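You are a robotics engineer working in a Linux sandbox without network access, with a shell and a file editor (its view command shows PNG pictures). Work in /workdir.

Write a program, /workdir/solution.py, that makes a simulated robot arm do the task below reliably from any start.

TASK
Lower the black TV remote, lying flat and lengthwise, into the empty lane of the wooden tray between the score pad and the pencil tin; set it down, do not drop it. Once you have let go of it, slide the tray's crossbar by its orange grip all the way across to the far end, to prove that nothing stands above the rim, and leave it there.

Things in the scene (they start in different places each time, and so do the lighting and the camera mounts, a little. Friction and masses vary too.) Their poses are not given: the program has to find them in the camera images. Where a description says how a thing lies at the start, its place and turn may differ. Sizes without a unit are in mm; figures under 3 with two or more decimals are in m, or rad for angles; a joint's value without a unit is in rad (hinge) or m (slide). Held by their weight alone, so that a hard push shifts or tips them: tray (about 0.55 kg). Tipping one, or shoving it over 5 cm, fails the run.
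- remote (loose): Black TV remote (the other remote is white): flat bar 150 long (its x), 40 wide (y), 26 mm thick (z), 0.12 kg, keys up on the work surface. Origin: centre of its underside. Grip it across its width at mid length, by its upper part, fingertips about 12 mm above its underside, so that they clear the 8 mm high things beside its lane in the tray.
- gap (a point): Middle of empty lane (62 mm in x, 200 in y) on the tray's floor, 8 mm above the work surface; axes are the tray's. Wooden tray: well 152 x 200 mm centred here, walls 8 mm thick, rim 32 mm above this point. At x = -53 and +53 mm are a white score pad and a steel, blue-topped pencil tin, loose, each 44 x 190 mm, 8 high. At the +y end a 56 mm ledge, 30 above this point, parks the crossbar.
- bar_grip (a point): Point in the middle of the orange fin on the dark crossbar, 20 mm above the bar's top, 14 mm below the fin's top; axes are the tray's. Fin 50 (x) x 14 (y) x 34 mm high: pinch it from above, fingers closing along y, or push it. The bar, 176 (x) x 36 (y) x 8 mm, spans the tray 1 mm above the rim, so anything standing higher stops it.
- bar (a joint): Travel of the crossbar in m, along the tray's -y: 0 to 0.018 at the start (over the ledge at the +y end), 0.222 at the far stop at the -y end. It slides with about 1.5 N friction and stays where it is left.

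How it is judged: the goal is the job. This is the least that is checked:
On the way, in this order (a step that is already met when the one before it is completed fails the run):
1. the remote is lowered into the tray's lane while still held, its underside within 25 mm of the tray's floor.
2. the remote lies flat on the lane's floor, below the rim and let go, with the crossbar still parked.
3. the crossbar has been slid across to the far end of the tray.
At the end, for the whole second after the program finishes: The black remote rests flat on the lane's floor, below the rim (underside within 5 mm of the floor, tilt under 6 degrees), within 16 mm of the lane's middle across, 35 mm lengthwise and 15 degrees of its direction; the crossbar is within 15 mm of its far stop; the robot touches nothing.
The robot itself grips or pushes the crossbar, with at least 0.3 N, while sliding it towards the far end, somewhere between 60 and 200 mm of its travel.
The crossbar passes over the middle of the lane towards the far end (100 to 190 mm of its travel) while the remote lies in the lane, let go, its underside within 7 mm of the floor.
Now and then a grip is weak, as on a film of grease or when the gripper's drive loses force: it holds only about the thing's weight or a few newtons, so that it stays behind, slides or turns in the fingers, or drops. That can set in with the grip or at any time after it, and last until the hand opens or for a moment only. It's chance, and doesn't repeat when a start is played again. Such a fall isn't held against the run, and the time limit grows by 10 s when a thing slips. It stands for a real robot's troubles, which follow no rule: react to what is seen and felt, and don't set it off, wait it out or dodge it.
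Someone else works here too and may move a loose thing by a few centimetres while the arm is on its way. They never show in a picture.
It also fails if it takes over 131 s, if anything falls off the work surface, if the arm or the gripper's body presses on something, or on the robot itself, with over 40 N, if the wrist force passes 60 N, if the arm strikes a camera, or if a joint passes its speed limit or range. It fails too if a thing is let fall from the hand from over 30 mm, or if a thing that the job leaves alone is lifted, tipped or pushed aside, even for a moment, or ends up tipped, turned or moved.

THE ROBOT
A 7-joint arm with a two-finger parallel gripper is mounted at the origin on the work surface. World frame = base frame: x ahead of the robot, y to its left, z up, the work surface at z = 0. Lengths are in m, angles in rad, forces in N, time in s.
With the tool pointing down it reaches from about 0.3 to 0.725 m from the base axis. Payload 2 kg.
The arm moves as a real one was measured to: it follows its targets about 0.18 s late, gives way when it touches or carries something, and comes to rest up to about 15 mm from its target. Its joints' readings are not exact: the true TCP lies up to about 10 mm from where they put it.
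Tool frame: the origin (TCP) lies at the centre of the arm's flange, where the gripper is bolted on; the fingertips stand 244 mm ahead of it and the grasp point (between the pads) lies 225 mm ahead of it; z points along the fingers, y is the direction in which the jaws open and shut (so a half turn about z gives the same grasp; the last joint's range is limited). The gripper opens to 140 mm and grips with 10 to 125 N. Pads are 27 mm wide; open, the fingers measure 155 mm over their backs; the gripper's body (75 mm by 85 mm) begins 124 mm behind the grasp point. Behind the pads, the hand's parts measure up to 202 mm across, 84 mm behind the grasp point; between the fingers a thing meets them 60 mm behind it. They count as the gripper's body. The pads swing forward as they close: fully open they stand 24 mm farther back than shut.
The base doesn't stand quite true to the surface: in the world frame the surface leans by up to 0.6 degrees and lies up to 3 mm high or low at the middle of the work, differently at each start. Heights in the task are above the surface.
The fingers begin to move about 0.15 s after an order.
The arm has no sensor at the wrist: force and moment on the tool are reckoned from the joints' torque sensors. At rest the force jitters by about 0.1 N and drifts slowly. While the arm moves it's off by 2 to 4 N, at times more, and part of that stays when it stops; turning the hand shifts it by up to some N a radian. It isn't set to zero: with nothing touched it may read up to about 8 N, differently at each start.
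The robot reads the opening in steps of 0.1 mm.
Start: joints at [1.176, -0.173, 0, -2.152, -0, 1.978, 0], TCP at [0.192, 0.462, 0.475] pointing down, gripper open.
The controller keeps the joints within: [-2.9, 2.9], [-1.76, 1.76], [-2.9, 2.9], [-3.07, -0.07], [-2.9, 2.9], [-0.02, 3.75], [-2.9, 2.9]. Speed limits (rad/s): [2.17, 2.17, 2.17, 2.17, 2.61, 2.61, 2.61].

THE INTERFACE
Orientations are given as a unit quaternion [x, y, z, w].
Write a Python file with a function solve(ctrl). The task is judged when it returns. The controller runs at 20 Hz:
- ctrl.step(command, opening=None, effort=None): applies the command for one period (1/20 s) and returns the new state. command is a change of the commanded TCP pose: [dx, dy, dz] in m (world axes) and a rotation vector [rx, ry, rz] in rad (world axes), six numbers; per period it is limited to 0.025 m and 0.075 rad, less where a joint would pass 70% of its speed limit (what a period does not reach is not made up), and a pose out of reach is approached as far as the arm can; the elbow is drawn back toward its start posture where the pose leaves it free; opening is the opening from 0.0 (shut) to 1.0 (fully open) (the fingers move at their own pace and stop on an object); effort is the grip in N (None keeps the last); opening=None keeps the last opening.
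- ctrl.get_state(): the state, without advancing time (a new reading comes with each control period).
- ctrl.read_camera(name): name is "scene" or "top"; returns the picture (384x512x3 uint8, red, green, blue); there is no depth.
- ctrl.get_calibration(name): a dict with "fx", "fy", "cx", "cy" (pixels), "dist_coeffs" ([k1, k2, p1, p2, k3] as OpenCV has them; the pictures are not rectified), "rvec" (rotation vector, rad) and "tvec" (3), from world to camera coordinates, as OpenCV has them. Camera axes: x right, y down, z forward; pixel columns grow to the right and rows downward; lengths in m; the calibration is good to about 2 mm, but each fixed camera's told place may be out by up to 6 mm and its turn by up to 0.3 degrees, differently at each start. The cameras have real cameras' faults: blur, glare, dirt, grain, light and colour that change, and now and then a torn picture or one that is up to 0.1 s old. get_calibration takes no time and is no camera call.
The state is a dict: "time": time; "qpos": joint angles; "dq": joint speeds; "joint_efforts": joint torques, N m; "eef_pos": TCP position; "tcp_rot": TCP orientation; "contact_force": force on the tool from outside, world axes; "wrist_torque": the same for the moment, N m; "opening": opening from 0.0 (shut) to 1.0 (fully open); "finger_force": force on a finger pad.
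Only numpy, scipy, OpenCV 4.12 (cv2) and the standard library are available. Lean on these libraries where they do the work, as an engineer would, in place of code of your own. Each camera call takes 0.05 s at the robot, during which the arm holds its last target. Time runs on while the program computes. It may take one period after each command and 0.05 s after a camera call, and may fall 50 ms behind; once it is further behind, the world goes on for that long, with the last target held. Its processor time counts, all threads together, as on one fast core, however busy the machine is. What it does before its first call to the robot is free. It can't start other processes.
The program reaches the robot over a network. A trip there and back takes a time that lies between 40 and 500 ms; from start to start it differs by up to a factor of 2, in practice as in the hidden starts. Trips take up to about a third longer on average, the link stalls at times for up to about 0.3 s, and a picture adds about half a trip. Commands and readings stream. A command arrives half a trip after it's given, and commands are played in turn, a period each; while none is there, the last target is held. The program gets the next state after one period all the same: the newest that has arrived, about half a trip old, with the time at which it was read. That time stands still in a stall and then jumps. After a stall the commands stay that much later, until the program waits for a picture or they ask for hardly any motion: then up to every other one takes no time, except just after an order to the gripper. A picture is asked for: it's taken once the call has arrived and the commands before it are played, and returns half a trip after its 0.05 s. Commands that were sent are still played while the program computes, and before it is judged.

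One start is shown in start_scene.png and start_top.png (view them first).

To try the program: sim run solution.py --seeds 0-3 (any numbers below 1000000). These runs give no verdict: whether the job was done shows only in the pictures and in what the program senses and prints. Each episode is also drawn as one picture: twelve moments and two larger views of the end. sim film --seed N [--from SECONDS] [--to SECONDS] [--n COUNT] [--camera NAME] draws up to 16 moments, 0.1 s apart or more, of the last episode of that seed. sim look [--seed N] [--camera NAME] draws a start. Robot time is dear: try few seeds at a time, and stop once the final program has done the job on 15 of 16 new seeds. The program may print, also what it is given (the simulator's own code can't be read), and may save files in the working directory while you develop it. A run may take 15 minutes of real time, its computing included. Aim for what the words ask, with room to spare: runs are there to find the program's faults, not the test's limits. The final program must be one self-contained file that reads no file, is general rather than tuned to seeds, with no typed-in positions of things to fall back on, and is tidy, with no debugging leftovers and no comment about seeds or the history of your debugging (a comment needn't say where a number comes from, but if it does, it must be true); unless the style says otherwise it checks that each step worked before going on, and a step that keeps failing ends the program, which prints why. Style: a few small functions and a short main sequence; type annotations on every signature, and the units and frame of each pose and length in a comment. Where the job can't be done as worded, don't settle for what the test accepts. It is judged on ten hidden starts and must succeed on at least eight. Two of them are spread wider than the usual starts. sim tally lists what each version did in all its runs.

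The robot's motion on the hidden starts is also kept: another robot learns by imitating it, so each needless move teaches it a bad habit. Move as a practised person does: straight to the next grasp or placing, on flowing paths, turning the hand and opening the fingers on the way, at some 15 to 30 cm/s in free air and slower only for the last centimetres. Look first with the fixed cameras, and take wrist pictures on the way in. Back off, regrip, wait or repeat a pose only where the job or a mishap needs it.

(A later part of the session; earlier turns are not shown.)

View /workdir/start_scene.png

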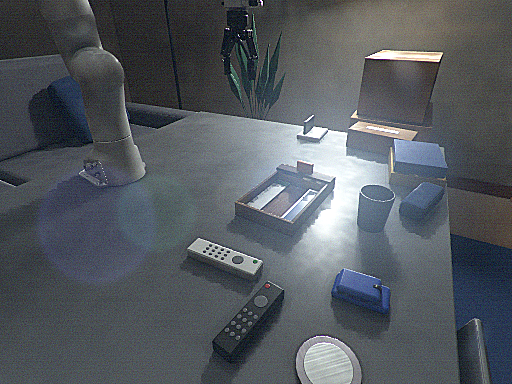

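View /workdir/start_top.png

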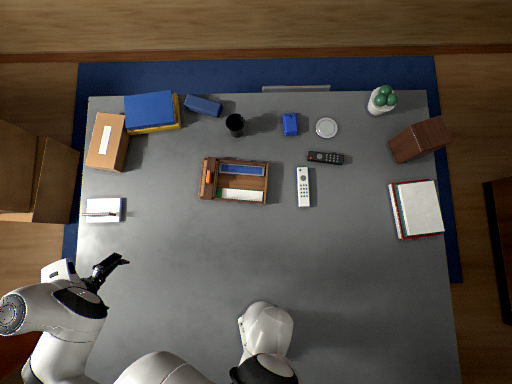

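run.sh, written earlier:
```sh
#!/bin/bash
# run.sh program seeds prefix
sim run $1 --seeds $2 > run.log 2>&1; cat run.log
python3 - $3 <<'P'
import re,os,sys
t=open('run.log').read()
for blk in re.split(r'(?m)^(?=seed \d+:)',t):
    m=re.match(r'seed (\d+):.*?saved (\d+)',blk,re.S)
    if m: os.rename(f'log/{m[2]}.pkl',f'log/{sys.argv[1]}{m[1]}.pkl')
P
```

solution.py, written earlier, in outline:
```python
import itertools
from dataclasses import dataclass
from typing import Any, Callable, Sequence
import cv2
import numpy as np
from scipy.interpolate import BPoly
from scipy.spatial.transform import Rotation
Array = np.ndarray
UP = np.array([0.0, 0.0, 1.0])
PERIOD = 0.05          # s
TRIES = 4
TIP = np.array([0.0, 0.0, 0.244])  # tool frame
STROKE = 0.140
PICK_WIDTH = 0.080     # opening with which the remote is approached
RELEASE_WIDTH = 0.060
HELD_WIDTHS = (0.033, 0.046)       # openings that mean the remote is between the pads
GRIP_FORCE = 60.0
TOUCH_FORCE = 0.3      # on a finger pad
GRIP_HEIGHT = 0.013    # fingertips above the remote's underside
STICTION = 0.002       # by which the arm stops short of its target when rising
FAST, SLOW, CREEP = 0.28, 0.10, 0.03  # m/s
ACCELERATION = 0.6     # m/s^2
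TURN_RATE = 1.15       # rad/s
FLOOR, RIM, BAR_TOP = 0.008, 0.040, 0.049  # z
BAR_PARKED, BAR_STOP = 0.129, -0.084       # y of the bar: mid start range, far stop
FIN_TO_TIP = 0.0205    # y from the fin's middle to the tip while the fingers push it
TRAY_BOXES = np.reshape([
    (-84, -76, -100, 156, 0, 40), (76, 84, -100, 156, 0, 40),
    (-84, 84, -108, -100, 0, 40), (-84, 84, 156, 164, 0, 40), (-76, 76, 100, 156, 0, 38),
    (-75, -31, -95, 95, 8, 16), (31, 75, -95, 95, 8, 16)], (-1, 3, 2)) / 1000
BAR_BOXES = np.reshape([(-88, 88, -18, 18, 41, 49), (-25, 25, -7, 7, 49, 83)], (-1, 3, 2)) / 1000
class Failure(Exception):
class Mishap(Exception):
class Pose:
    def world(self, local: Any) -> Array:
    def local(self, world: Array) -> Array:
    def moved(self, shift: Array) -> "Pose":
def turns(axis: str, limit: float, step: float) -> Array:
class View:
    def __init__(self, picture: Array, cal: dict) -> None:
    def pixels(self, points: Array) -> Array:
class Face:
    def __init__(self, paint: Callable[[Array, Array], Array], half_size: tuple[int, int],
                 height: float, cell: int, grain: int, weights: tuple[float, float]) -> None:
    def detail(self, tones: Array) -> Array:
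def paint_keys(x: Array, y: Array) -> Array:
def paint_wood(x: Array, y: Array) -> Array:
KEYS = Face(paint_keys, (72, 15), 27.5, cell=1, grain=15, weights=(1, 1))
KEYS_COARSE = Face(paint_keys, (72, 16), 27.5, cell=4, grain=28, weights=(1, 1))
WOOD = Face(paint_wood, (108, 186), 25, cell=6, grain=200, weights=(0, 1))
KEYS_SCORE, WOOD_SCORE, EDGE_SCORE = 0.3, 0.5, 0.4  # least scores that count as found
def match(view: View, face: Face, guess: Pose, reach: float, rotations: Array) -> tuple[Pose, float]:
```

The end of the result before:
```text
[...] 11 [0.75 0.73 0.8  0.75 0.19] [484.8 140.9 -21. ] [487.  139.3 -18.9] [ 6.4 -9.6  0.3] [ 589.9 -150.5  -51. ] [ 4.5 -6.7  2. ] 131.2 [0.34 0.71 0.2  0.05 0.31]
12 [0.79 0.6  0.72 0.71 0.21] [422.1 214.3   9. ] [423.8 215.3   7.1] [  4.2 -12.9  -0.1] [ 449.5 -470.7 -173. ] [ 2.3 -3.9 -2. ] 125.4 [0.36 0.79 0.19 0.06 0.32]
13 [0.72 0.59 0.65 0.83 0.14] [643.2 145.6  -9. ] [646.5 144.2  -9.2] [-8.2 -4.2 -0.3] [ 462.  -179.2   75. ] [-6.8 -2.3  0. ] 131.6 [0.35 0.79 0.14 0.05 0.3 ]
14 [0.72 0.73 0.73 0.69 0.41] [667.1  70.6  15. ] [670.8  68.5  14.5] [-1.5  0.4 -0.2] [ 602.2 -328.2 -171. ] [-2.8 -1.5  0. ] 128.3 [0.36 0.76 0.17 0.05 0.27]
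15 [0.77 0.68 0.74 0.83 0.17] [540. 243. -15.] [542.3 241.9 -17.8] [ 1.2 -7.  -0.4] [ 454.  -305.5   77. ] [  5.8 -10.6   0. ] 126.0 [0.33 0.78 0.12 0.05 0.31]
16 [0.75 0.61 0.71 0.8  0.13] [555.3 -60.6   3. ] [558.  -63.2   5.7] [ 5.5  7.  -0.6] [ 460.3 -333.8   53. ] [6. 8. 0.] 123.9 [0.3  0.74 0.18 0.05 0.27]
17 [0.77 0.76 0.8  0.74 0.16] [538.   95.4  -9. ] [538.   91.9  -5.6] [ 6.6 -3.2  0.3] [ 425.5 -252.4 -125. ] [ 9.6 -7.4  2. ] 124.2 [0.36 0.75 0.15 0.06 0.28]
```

```bash
cd /workdir; cat > dr.py <<'E'
from solution import *
def draw(view,raw,cal,items,k=6,size=(128,96)):
    K=np.array([[cal["fx"], 0, cal["cx"]], [0, cal["fy"], cal["cy"]], [0, 0, 1]]);raw=cv2.undistort(raw,K,cal['dist_coeffs'])
    c=view.pixels(items[0][1].world(items[0][0].mean((0,2))))
    x0=int(np.clip(c[0]-size[0]/2,0,512-size[0]));y0=int(np.clip(c[1]-size[1]/2,0,384-size[1]))
    im=cv2.resize(raw[y0:y0+size[1],x0:x0+size[0],::-1],None,fx=k,fy=k,interpolation=cv2.INTER_CUBIC)
    for b,ps in items:
        for e in view.pixels(visible_edges(view,b,ps,b)):
            for u in e[::2]: cv2.circle(im,tuple(np.rint((u-[x0,y0]+.5)*k-.5).astype(int).tolist()),1,(0,255,0),-1)
    return im
E
cat > t9.py <<'E'
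from dr import *
import pickle
W=Pose(np.array([0.45, 0.0, 0.0]), np.eye(3));o=[]
for s in range(18):
    d=pickle.load(open(f'data/s{s}.pkl','rb'))
    top=View(d['img']['top'][0],d['cal']['top']);sc=View(d['img']['scene'][0],d['cal']['scene'])
    t,a=match(top,WOOD,W,.56,turns('z',40,6));tt=find_tray(top,t,.012);ts=find_tray(sc,tt,.025)
    y=find_bar(sc,ts,.129,.02)
    g=Pose(ts.world([0,.129,0]),ts.R);b,_=fit_edges(sc,BAR_BOXES[1:],g,BAR_BOXES,(0,.02,0))
    ys=np.arange(.11,.16,.0005);pr=[cv2.remap(top.tones[...,1]+top.tones[...,0]*.5,top.pixels(tt.world([[[x,y0+dy,.083] for x in(-.015,0,.015) for dy in(-.004,0,.004)]])).astype(np.float32),None,1).mean() for y0 in ys]
    print(s,'%.1f fin %.1f top %.1f'%(y*1e3,ts.local(b.p)[1]*1e3,ys[np.argmax(pr)]*1e3))
    if s in(0,1,5,7,12,15): o.append(draw(sc,d['img']['scene'][0],d['cal']['scene'],[(BAR_BOXES,Pose(ts.world([0,y,0]),ts.R))],8,(72,56)))
cv2.imwrite('pics/z.png',np.vstack([np.hstack(o[:3]),np.hstack(o[3:])]))
E
python3 t9.py
```

View /workdir/pics/z.png

```text
0 147.5 fin 144.6 top 137.5
1 123.8 fin 122.0 top 124.0
2 129.6 fin 128.7 top 127.5
3 126.0 fin 125.7 top 127.0
4 133.1 fin 134.6 top 129.0
5 122.3 fin 121.2 top 119.0
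6 125.9 fin 125.9 top 131.5
7 137.1 fin 128.1 top 126.5
8 132.1 fin 123.2 top 136.5
9 125.0 fin 125.0 top 120.0
10 128.6 fin 126.8 top 125.0
11 131.2 fin 131.2 top 130.5
12 125.4 fin 121.9 top 130.0
13 131.6 fin 130.1 top 131.5
14 128.3 fin 126.8 top 127.0
15 124.6 fin 124.2 top 132.0
16 123.9 fin 122.0 top 126.0
17 124.2 fin 124.2 top 123.0
```

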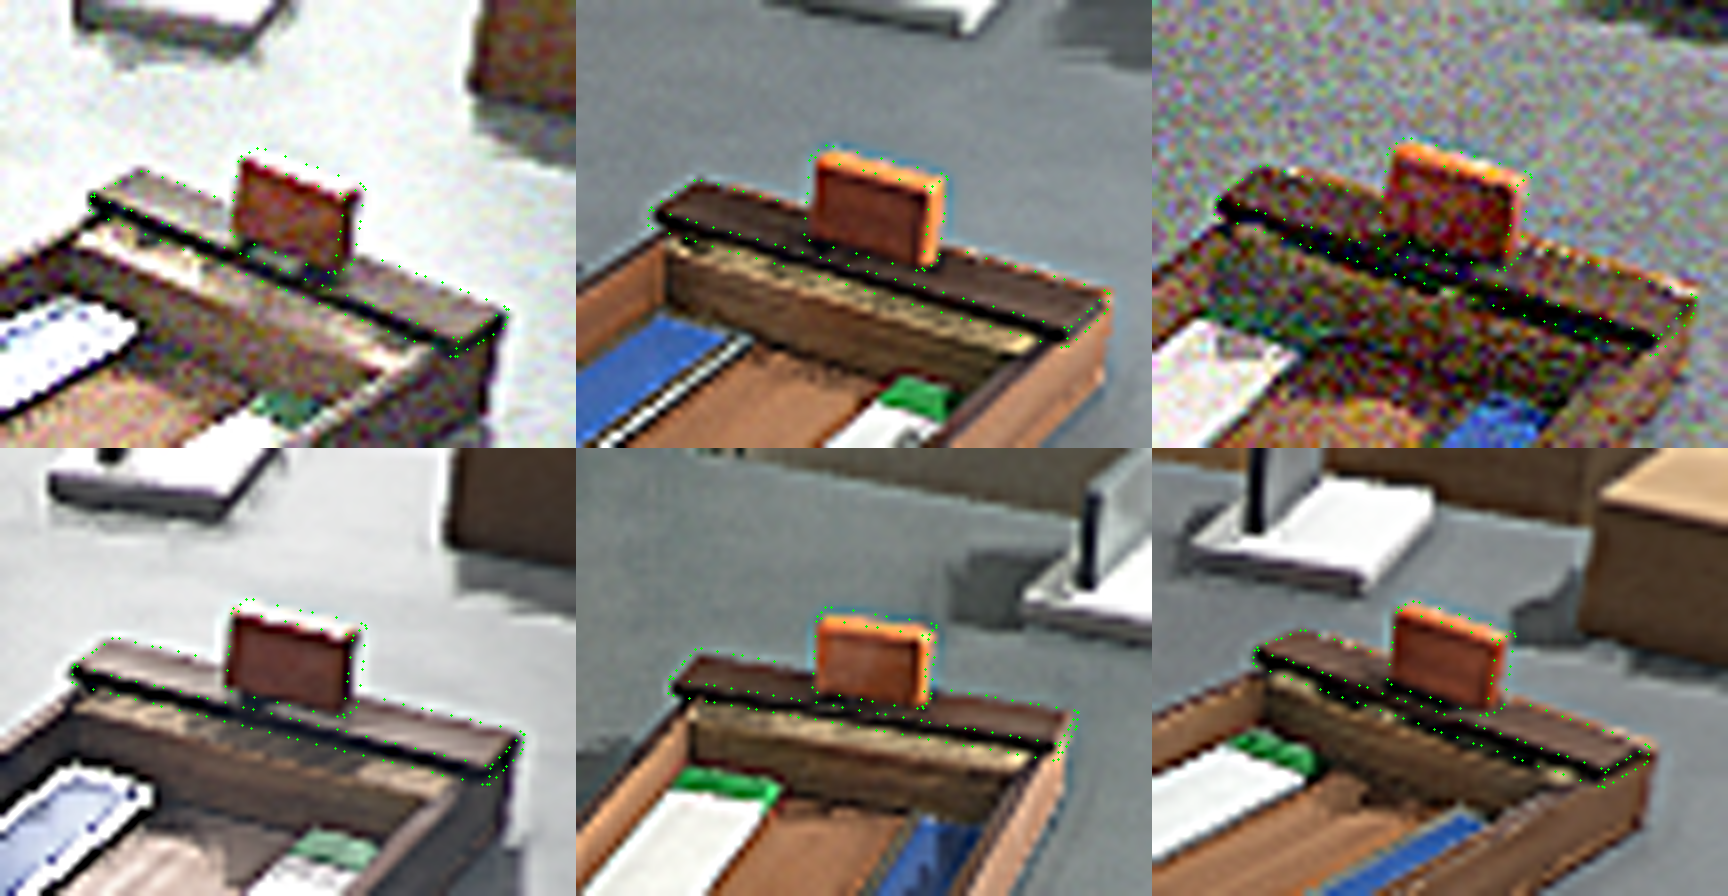

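```bash
cd /workdir; cat > rec_tail.py <<'E'

import pickle
np.set_printoptions(suppress=True,linewidth=200,precision=1)
_T={'tag':'start','log':[],'pics':[],'arm':None,'calls':[]}
class _Rec:
    def __init__(s,c): s.c=c
    def get_state(s): return s.c.get_state()
    def get_calibration(s,n): return s.c.get_calibration(n)
    def step(s,*a):
        st=s.c.step(*a); t=_T['arm'].target
        _T['log'].append((_T['tag'],t.world(-TIP),np.arctan2(t.R[1,0],t.R[0,0]),st)); return st
    def read_camera(s,n):
        im=s.c.read_camera(n); _T['pics'].append((_T['tag'],n,im,s.c.get_state())); return im
_now=lambda:_T['arm'].states[-1]['time']
_f=lambda p:np.r_[p.p*1000,np.degrees([np.arctan2(p.R[1,0],p.R[0,0]),np.arcsin(p.R[2,0])])]
def _wrap(name):
    g=globals()[name]
    def w(*a,**k):
        _T['arm']=a[0]; _T['tag']=name; r=g(*a,**k); arm=a[0]
        if name=='survey': _T['scene']=r; print('%.1f survey'%_now(),_f(r.tray),_f(r.remote),r.tray_shift*1e3,r.remote_shift*1e3)
        if name=='pick': print('%.1f pick surface %.1f hang %.1f w %.1f'%(_now(),arm.surface*1e3,r*1e3,arm.width*1e3),'hand-remote',(a[1].remote.moved(a[1].remote_shift).local(arm.hand.p))*1e3)
        if name=='held_remote': print('%.1f held'%_now(),a[1].tray.local(r.p)*1e3,_f(r)[3:],'score %.2f'%_T['score'],'hand-target',(arm.hand.p-arm.target.p)*1e3,'tipz %.1f'%((arm.hand.p[2]-arm.surface)*1e3),'F',arm.states[-1]['contact_force'],'tray',_f(a[1].tray)[[0,1,3]])
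        if name=='approach': print('%.1f approach'%_now(),_f(a[1].remote),'score %.2f'%_T['score'])
        if name=='go_behind_bar': print('%.1f behind bar %.1f'%(_now(),r*1e3),'remote',a[1].tray.local(_T['rem'].p)*1e3,_f(_T['rem'])[3:],'score %.2f'%_T['score'],'tray',_f(a[1].tray)[[0,1,3]])
        return r
    globals()[name]=w
for _n in('survey','approach','pick','carry','held_remote','set_down','go_behind_bar','slide_bar','stand_aside'): _wrap(_n)
_m=match
def match(*a):
    r=_m(*a); _T['score']=r[1]; _T['rem']=r[0]; return r
_fb=find_bar
def find_bar(v,t,*a):
    r=_fb(v,t,*a)
    if _T['tag']=='slide_bar': print('%.1f bar at %.1f'%(_now(),r*1e3),'tray',_f(t)[[0,1,3]])
    return r
_solve=solve
def solve(ctrl):
    try: _solve(_Rec(ctrl))
    finally:
        k='%d'%abs(ctrl.get_calibration('top')['tvec'][0]*1e9); print('saved',k)
        pickle.dump(dict(log=_T['log'],pics=_T['pics'],cal={n:ctrl.get_calibration(n) for n in('scene','top')}),open(f'/workdir/log/{k}.pkl','wb'))
E
cat solution.py rec_tail.py > dev.py; ./run.sh dev.py 6-9 b
```

```text
seed 6: ran (59.11 s, 5.12 s of it while the program computed)
  peaks (forces smoothed over 0.04 s; joint_speed as a share of its limit): {'wrist_N': 19.19, 'joint_speed': 0.36}
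  printed:
    1.4 survey [485.9 150.4   0.   -5.2   0. ] [ 625.6  -99.4    0.  -157.8    0. ] [  0.4 -10.4   0. ] [ 0.  -2.7  0. ]
    6.1 approach [ 625.2  -98.4    0.  -157.8    0. ] score 0.67
    9.7 pick surface 6.4 hang 13.4 w 36.5 hand-remote [-3.3 -0.4 19.8]
    Mishap: the remote is not in the fingers.
    18.1 survey [485.8 149.6   0.   -5.2   0. ] [488.  153.1   9.1 -92.5  -2. ] [ 0.7 -4.4  0. ] [ 0.3 -4.6  0. ]
    22.1 approach [487.  153.2   9.1 -92.5  -2. ] score 0.54
    24.6 pick surface 6.4 hang 12.3 w 36.5 hand-remote [ 2.3  2.5 18.8]
    Mishap: the remote is not in the fingers.
    31.7 survey [485.3 149.8   0.   -5.2   0. ] [481.3 160.3   9.7 -91.8  -2. ] [ 0.7 -4.4  0. ] [ 0.3 -4.6  0. ]
    35.4 approach [481.3 160.3   9.7 -91.8  -2. ] score 0.58
    37.8 pick surface 6.4 hang 12.7 w 36.5 hand-remote [ 2.4  3.1 19.2]
    Mishap: the remote is not in the fingers.
    44.9 survey [485.6 149.9   0.   -5.3   0. ] [ 485.4  157.3   11.4 -103.8   -2. ] [ 0.8 -4.6  0. ] [-0. -5.  0.]
    48.9 approach [ 484.5  157.5   11.4 -103.8   -2. ] score 0.46
    51.1 pick surface 6.4 hang 12.7 w 38.4 hand-remote [ 1.7  3.8 19.1]
    Mishap: the remote is not in the fingers.
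    Stopped: the remote is not in the lane after 4 tries.
    saved 30989124
seed 7: ran (61.48 s, 5.3 s of it while the program computed)
  peaks (forces smoothed over 0.04 s; joint_speed as a share of its limit): {'wrist_N': 23.35, 'joint_speed': 0.52}
  printed:
    1.4 survey [564.9 141.    0.  -10.9   0. ] [ 557.1 -142.8    0.  -129.     0. ] [ 0.3 -4.1  0. ] [-0.2 -1.8  0. ]
    6.3 approach [ 557.1 -142.8    0.  -129.     0. ] score 0.66
    10.2 pick surface 5.2 hang 11.8 w 36.6 hand-remote [-3.5  1.3 17. ]
    Mishap: the remote is not in the fingers.
    18.5 survey [564.6 140.1   0.  -11.    0. ] [560.8  35.    0.  -98.2  -6. ] [ 0.5 -3.5  0. ] [ 2.7 51.8  0. ]
    22.9 approach [561.6  33.8  -0.1 -97.5  -6. ] score 0.41
    25.2 pick surface 5.2 hang 17.1 w 37.1 hand-remote [ 1.4  1.1 22.6]
    Mishap: the remote is not in the fingers.
    32.7 survey [565.4 143.1   0.  -11.2   0. ] [561.5 192.   39.3 -98.2 -18. ] [-0.4 -2.8  0. ] [-2.2 -3.6  0. ]
    36.7 approach [561.6 192.9  39.6 -98.2 -18. ] score 0.45
    39.1 pick surface 5.2 hang 10.2 w 36.3 hand-remote [ 1.7 -0.6 16.7]
    Mishap: the remote is not in the fingers.
    46.5 survey [565.2 142.9   0.  -11.1   0. ] [559.8  39.8   0.  -97.5 -10. ] [ 0.7 -2.7  0. ] [ 5.8 53.   0. ]
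    50.6 approach [559.6  38.8  -0.2 -97.5 -10. ] score 0.47
    53.0 pick surface 5.2 hang 18.0 w 37.1 hand-remote [ 0.9  1.5 23.7]
    Mishap: the remote is not in the fingers.
    Stopped: the remote is not in the lane after 4 tries.
    saved 12478203
seed 8: ran (55.16 s, 5.23 s of it while the program computed)
  peaks (forces smoothed over 0.04 s; joint_speed as a share of its limit): {'wrist_N': 17.5, 'joint_speed': 0.61}; upsets: ['remote was moved 16 mm at 5.3 s']
  printed:
    1.2 survey [502.7 120.1   0.   11.7   0. ] [ 525.  -209.6    0.    91.     0. ] [-4.5  3.3  0. ] [-4.   0.9  0. ]
    6.0 approach [ 533.8 -196.5    0.    91.     0. ] score 0.80
    9.3 pick surface 4.1 hang 11.2 w 36.7 hand-remote [ 1.9 -3.  15.3]
    Mishap: the remote is not in the fingers.
    16.8 survey [501.7 120.5   0.   11.6   0. ] [513.  102.9   0.   93.4  22. ] [-3.9  3.1  0. ] [-7.8 11.9  0. ]
    20.5 approach [499.1 101.3  -0.1  95.8  22. ] score 0.40
    22.7 pick surface 4.1 hang 16.2 w 38.3 hand-remote [ 1.8  0.4 21.1]
    Mishap: the remote is not in the fingers.
    29.3 survey [502.3 121.8   0.   12.    0. ] [499.9  87.7   0.  101.8  14. ] [-4.2  2.7  0. ] [-6.7 26.3  0. ]
    33.1 approach [501.6  89.1   0.2 101.   14. ] score 0.46
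    35.2 pick surface 4.1 hang 15.9 w 36.9 hand-remote [ 0.2 -0.4 20.5]
    Mishap: the remote is not in the fingers.
    41.6 survey [501.6 121.7   0.   12.2   0. ] [494.5 142.   24.7 104.5  12. ] [-4.1  2.8  0. ] [-4.7  2.5  0. ]
    45.3 approach [494.2 142.9  24.9 106.1  12. ] score 0.57
    47.5 pick surface 4.1 hang 9.4 w 36.0 hand-remote [-1.8  5.9 14.2]
    Mishap: the remote is not in the fingers.
    Stopped: the remote is not in the lane after 4 tries.
    saved 42507210
seed 9: ran (23.92 s, 1.41 s of it while the program computed)
  peaks (forces smoothed over 0.04 s; joint_speed as a share of its limit): {'wrist_N': 17.36, 'joint_speed': 0.42}; upsets: ['remote was moved 22 mm at 5.8 s']
  printed:
    1.2 survey [512.9  98.1   0.   11.    0. ] [ 658.6 -133.8    0.   -49.7    0. ] [ 6.3 -0.6  0. ] [5.  0.3 0. ]
    6.4 approach [ 640.  -144.3    0.   -49.     0. ] score 0.83
    10.0 pick surface 3.8 hang 12.9 w 36.6 hand-remote [-0.2  3.2 16.8]
    12.7 held [-4.8  8.  56. ] [-79.2  -1. ] score 0.67 hand-target [-1.2  4.4  0.8] tipz 68.8 F [-5.5 -1.9 -1.6] tray [513.3  97.8  11.1]
    14.8 held [ 1.3 -2.   8.1] [-80.7  -0.9] score 0.71 hand-target [0.4 3.8 6.1] tipz 21.0 F [-5.2 -2.  -1. ] tray [513.6  97.9  10.8]
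    17.6 behind bar 125.0 remote [ 1.8 -5.1  8. ] [-80.4   0. ] score 0.77 tray [513.2  98.2  10.9]
    21.5 bar at -82.2 tray [514.1  94.5  10.6]
    Done: the remote lies in the lane and the crossbar is at the far end.
    saved 1338988
seed 6 drawn, picture: /workdir/pics/film_24_6.png
seed 7 drawn, picture: /workdir/pics/film_24_7.png
seed 8 drawn, picture: /workdir/pics/film_24_8.png
seed 9 drawn, picture: /workdir/pics/film_24_9.png
4 run
```

```bash
cd /workdir; cat > t10.py <<'E'
from dr import *
import pickle
np.set_printoptions(suppress=True,linewidth=200,precision=2)
o=[]
for s in('b6','b7','b8','b9'):
    d=pickle.load(open(f'log/{s}.pkl','rb'))
    tag,n,im,st=[p for p in d['pics'] if p[0]=='held_remote'][0]
    v=View(im,d['cal'][n]);h=tip_pose(st);print(s,h.p,h.R.ravel(),st['opening']*140,st['finger_force'])
    for fl in([1,-1,-1],[-1,1,-1]):
        g=Pose(h.p-[0,0,.017],h.R*fl);r,q=match(v,KEYS,g,.03,turns('y',20,2));print(q,(r.p-g.p)*1e3)
    o.append(draw(v,im,d['cal'][n],[(np.array([[(-.075,.075),(-.02,.02),(0,.026)]]),g)],7,(112,96)))
cv2.imwrite('pics/z.png',np.vstack([np.hstack(o[:2]),np.hstack(o[2:])]))
E
python3 t10.py
```

View /workdir/pics/z.png

```text
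b6 [0.49 0.14 0.07] [ 0.12  0.99 -0.02  0.99 -0.12  0.01  0.   -0.02 -1.  ] 36.5 62.12678118264073
0.2349952906370163 [ -7.62 -20.12  -6.79]
0.2576325535774231 [-21.45  -2.37  -0.31]
b7 [0.56 0.14 0.07] [ 0.19  0.98 -0.01  0.98 -0.19  0.01  0.01 -0.02 -1.  ] 36.599999999999994 62.138297598412464
0.23583894968032837 [  2.17 -30.97   0.59]
0.2495831996202469 [-11.59   3.26   0.2 ]
b8 [0.5  0.13 0.07] [-0.21  0.98 -0.02  0.98  0.21  0.01  0.02 -0.01 -1.  ] 36.699999999999996 62.38554239273071
0.22241926193237305 [ 11.11 -23.15   1.23]
0.18413811922073364 [ -7.82 -30.27   1.68]
b9 [0.52 0.1  0.07] [ 0.2  -0.98 -0.02 -0.98 -0.2   0.01 -0.02  0.01 -1.  ] 36.599999999999994 62.005580758850556
0.6522876024246216 [-10.8    2.9    0.23]
0.36710065603256226 [-13.94  23.49   3.31]
```

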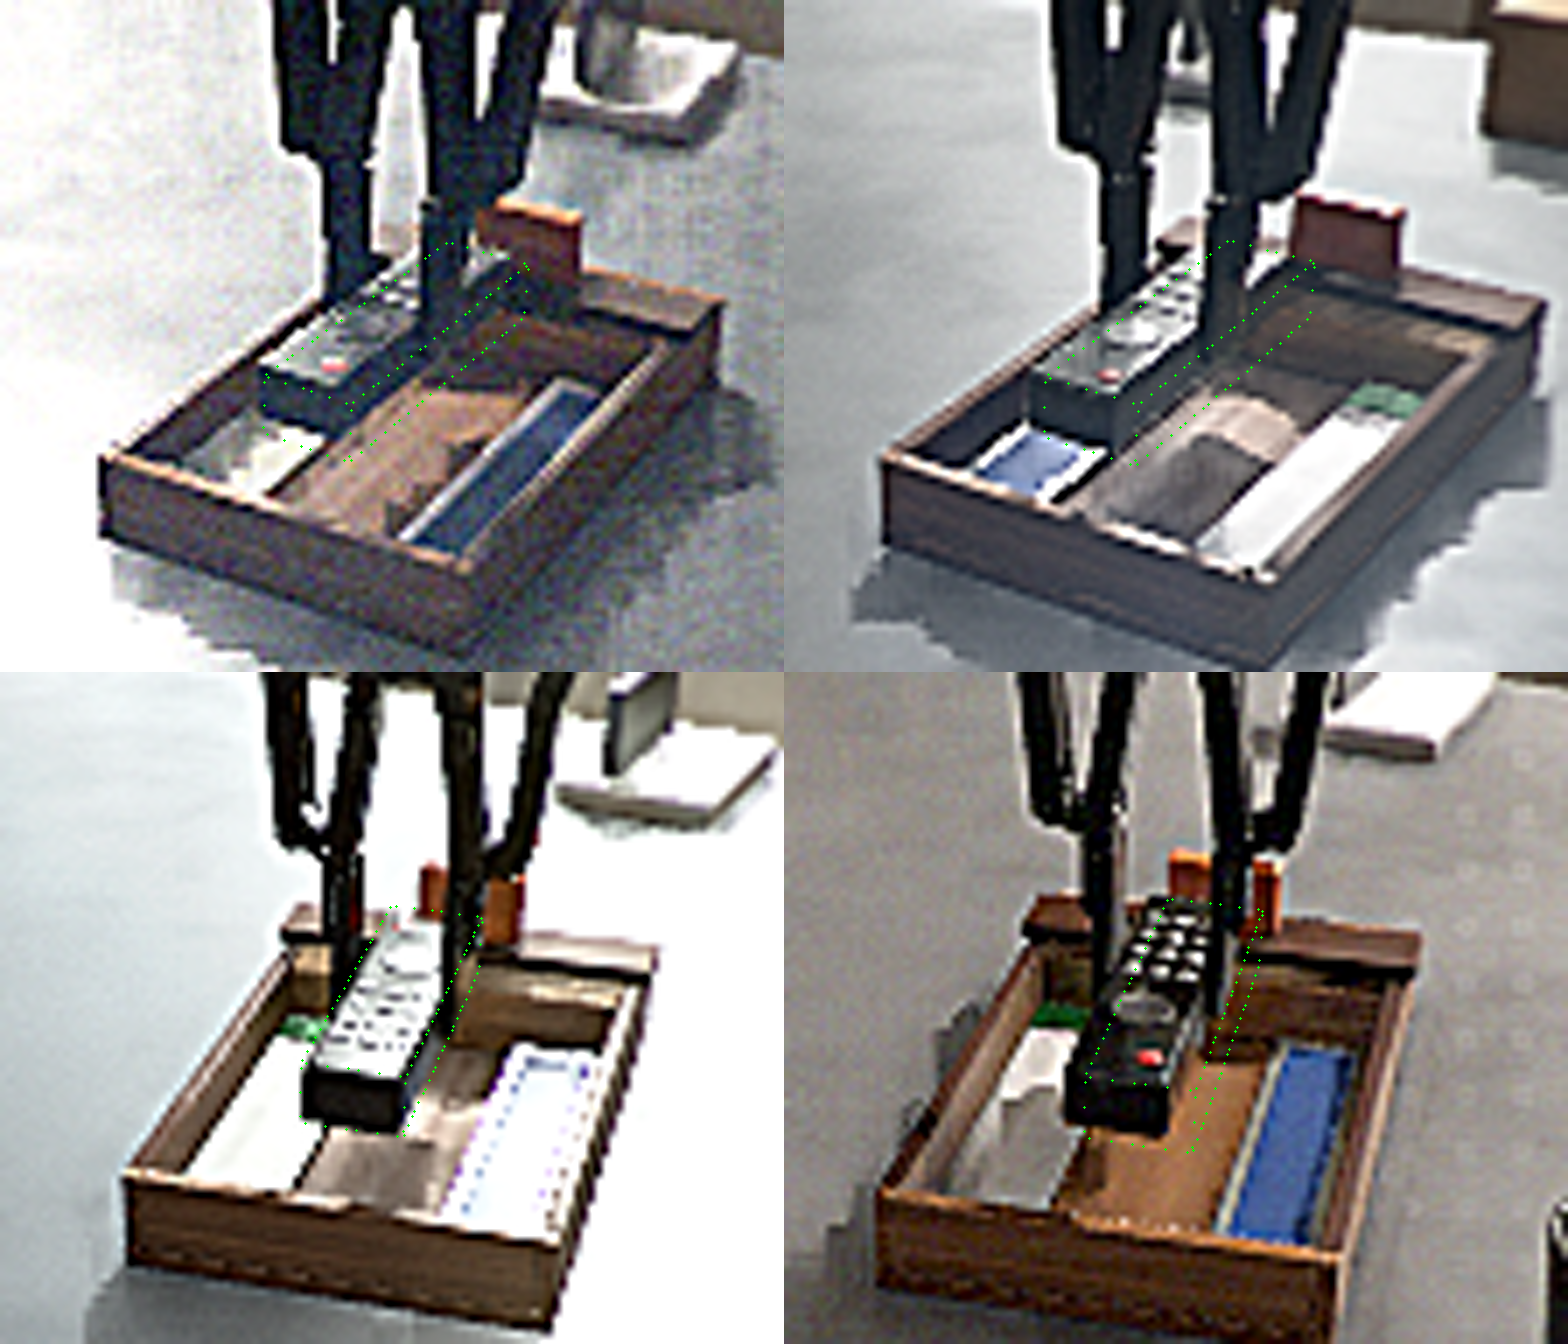

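```bash
cd /workdir; cat > t11.py <<'E'
from dr import *
import pickle,time
np.set_printoptions(suppress=True,linewidth=200,precision=1)
B=lambda *r:np.reshape(r,(-1,3,2))/1000
W=Pose(np.array([0.45, 0.0, 0.0]), np.eye(3));rng=np.random.default_rng(0)
C=[]
for s in range(18):
    d=pickle.load(open(f'data/s{s}.pkl','rb'))
    top=View(d['img']['top'][0],d['cal']['top']);sc=View(d['img']['scene'][0],d['cal']['scene'])
    r=spot(top,KEYS_COARSE,.3);C.append((sc,find_remote(sc,r,.025,turns('z',4,2))))
for dims in[(75,20,26),(74,19,25),(73.5,19,24),(74,19.5,26)]:
    REM=B((-dims[0],dims[0],-dims[1],dims[1],0,dims[2]));E=[]
    for sc,r in C:
        g=r.moved(np.r_[rng.uniform(-.03,.03,2),0]);t0=time.process_time()
        p,q=fit_edges(sc,REM,g,REM,(.045,.045,.06));p,q=fit_edges(sc,REM,p,REM,(.004,.004,.02));t1=time.process_time()
        away=(r.p-sc.eye)*[1,1,0];away/=np.linalg.norm(away);e=(p.p-r.p)*1e3
        p2,q2=fit_edges(sc,REM,r.moved(np.array([-.16,0,0])),REM,(.045,.045,.06))
        E.append([e@away,np.cross(away,e)[2],q*100,q2*100])
    print(dims,t1-t0);print(np.array(E).T)
REM=B((-74,74,-19,19,0,25));FING=B((-14,14,20,28,13,80),(-14,14,-28,-20,13,80))
o=[]
for s in('a2','a3','b6','b7','b8','b9'):
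    d=pickle.load(open(f'log/{s}.pkl','rb'))
    for tag,n,im,st in [p for p in d['pics'] if p[0] in('held_remote','over','over2') and p[1]=='scene'][:2]:
        v=View(im,d['cal'][n]);h=tip_pose(st);hang={'a2':12.8,'a3':13.3,'b6':19.8,'b7':17,'b8':15.3,'b9':16.8}[s]/1000
        g=Pose(h.p-[0,0,hang],h.R*([1,-1,-1] if s in('a2','b8','b9') else [-1,1,-1]))
        if s=='a3': g=Pose(g.p,max([g.R,g.R*[-1,-1,1]],key=lambda R:-R[1,0]))
        r,q=match(v,KEYS,g,.03,turns('y',2,2));out=[(g.local(r.p)*1e3)[:2],round(q,2)]
        for M in(REM,np.r_[REM,FING],FING):
            p,q=fit_edges(v,M,g,np.r_[REM,FING],(.025,.02,0));out+=[(g.local(p.p)*1e3)[:2],round(q,2)]
            if M is REM: pp=p
        print(s,*out)
    o.append(draw(v,im,d['cal'][n],[(np.r_[REM,FING],pp)],7,(90,80)))
cv2.imwrite('pics/z.png',np.vstack([np.hstack(o[:3]),np.hstack(o[3:])]))
E
python3 t11.py
```

View /workdir/pics/z.png

```text
(75, 20, 26) 0.06305337099999875
[[  0.2   0.1   2.7  -2.    0.7  -0.5   2.3   0.7   3.9 -15.4   2.2  20.6  -4.9   0.2   2.   -1.7   2.4  -1. ]
 [  1.2  -2.7  -1.   -2.6   2.   -2.6   0.2  -0.5  -0.9  -6.5  -0.4   1.4  -0.4  -1.   -1.6   2.6 -44.6  -0.8]
 [ 64.6  65.6  60.2  56.5  62.1  51.   58.4  49.6  65.5  44.6  61.6  48.6  45.8  70.1  57.5  53.1  35.8  57.7]
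 [ 22.3  13.3  21.1  12.5  17.6  29.8  18.2  14.3  14.8  21.2  17.4  13.2  19.2  14.4  30.7  12.4  12.9  13.9]]
(74, 19, 25) 0.034363825999999875
[[ -1.2   3.7   1.8  -0.9  -1.9   0.7   1.3   0.6 -10.7   0.4   0.3  -2.5  -2.1   0.4   0.7  -0.2   1.   -0.7]
 [  1.2   0.2  -1.1  -0.1   1.9   0.7  -0.1  -0.4   9.4   0.2  -0.1   1.6   0.1   0.1  -0.5   1.5   0.7   0.1]
 [ 69.5  75.2  69.   65.1  70.1  62.3  61.7  54.1  63.9  59.9  70.8  57.5  51.4  82.1  63.6  66.3  51.8  62.1]
 [ 22.1  13.3  21.5  12.6  17.5  29.7  17.8  14.8  15.   21.   17.3  13.3  19.   14.3  31.1  12.6  13.1  13.8]]
(73.5, 19, 24) 0.03339219499999757
[[ -0.4   4.    0.   -0.3  -0.3   0.9   0.7   0.5   1.7  32.7   0.7   2.9  -1.    1.2   1.4   0.5   1.8  -0.4]
 [  1.5   1.   -0.6   0.1   2.2   0.4  -1.2   0.4   0.3  16.8 -28.8  -2.1   0.2  -0.3  -0.3   1.6   0.7   0.6]
 [ 68.   76.7  73.3  67.4  71.3  65.5  61.1  54.7  82.6  44.1  55.9  55.2  54.2  86.8  64.   71.9  52.6  65.6]
 [ 22.3  13.3  22.   12.6  17.4  29.3  17.7  14.7  15.   20.9  17.2  13.1  19.2  14.2  31.1  12.6  12.9  13.8]]
(74, 19.5, 26) 0.04844857700000205
[[-1.7  2.2  1.1 -2.  -2.7 -1.7  2.1  0.1  2.6 -0.5  1.5 -3.1 -1.8 -0.1  1.5 -2.   0.6 -0.5]
 [ 1.5  0.6 -1.1 -0.6  1.8  2.1 -0.  -0.1 -0.1 -0.5 -0.4  1.4  0.3 -0.7 -1.1  2.2  0.3  0. ]
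 [68.  70.1 65.1 61.1 64.2 54.8 58.5 52.  70.7 56.1 63.9 53.8 50.3 75.6 61.1 58.8 47.4 59.8]
 [22.  13.3 21.3 12.6 17.8 30.6 17.9 14.6 14.9 21.  17.3 13.2 19.1 14.4 31.  12.5 13.2 14. ]]
a2 [9. 6.] 0.61 [10.4  5.8] 0.72 [3.3 9.4] 0.66 [3.3 9.4] 0.72
a2 [10.  6.] 0.59 [11.4  5.8] 0.72 [1.8 5.8] 0.67 [4.5 9.2] 0.7
a3 [-4. -5.] 0.46 [-6.8 -4.8] 0.76 [-6.5 -6.1] 0.67 [-2.4 -5.1] 0.65
a3 [-3. -4.] 0.42 [-6.8 -4.8] 0.78 [-5.6 -5.7] 0.69 [-1.  -5.3] 0.67
b6 [-13. -16.] 0.19 [-13.9 -13.8] 0.73 [-14.6 -14.1] 0.66 [-25.8 -19.8] 0.62
b6 [-12. -14.] 0.17 [-12.8 -13.1] 0.75 [-13.9 -13.6] 0.67 [-18.7 -16.3] 0.61
b7 [ -1. -12.] 0.25 [-2.1 -9.6] 0.65 [-2.4 -9.4] 0.66 [ -9.5 -12.6] 0.69
b7 [ -3. -10.] 0.22 [-3.8 -8.6] 0.69 [-5.6 -8.6] 0.65 [-29.8 -19.8] 0.68
b8 [-24.  -6.] 0.21 [-5.6 -0.2] 0.95 [-4.4 -0.7] 0.82 [-4.4 -0.7] 0.74
b8 [-18.  10.] 0.21 [-17.5  -2.2] 0.91 [-17.5  -2.2] 0.78 [28.2  5.3] 0.75
b9 [-4. -9.] 0.65 [ -6.2 -10.7] 0.76 [-8.3 -9.3] 0.7 [-27.8 -12.4] 0.71
b9 [-3. -9.] 0.7 [ 15.3 -14.7] 0.67 [ 6.3 -3.3] 0.64 [ 6.3 -3.3] 0.74
```

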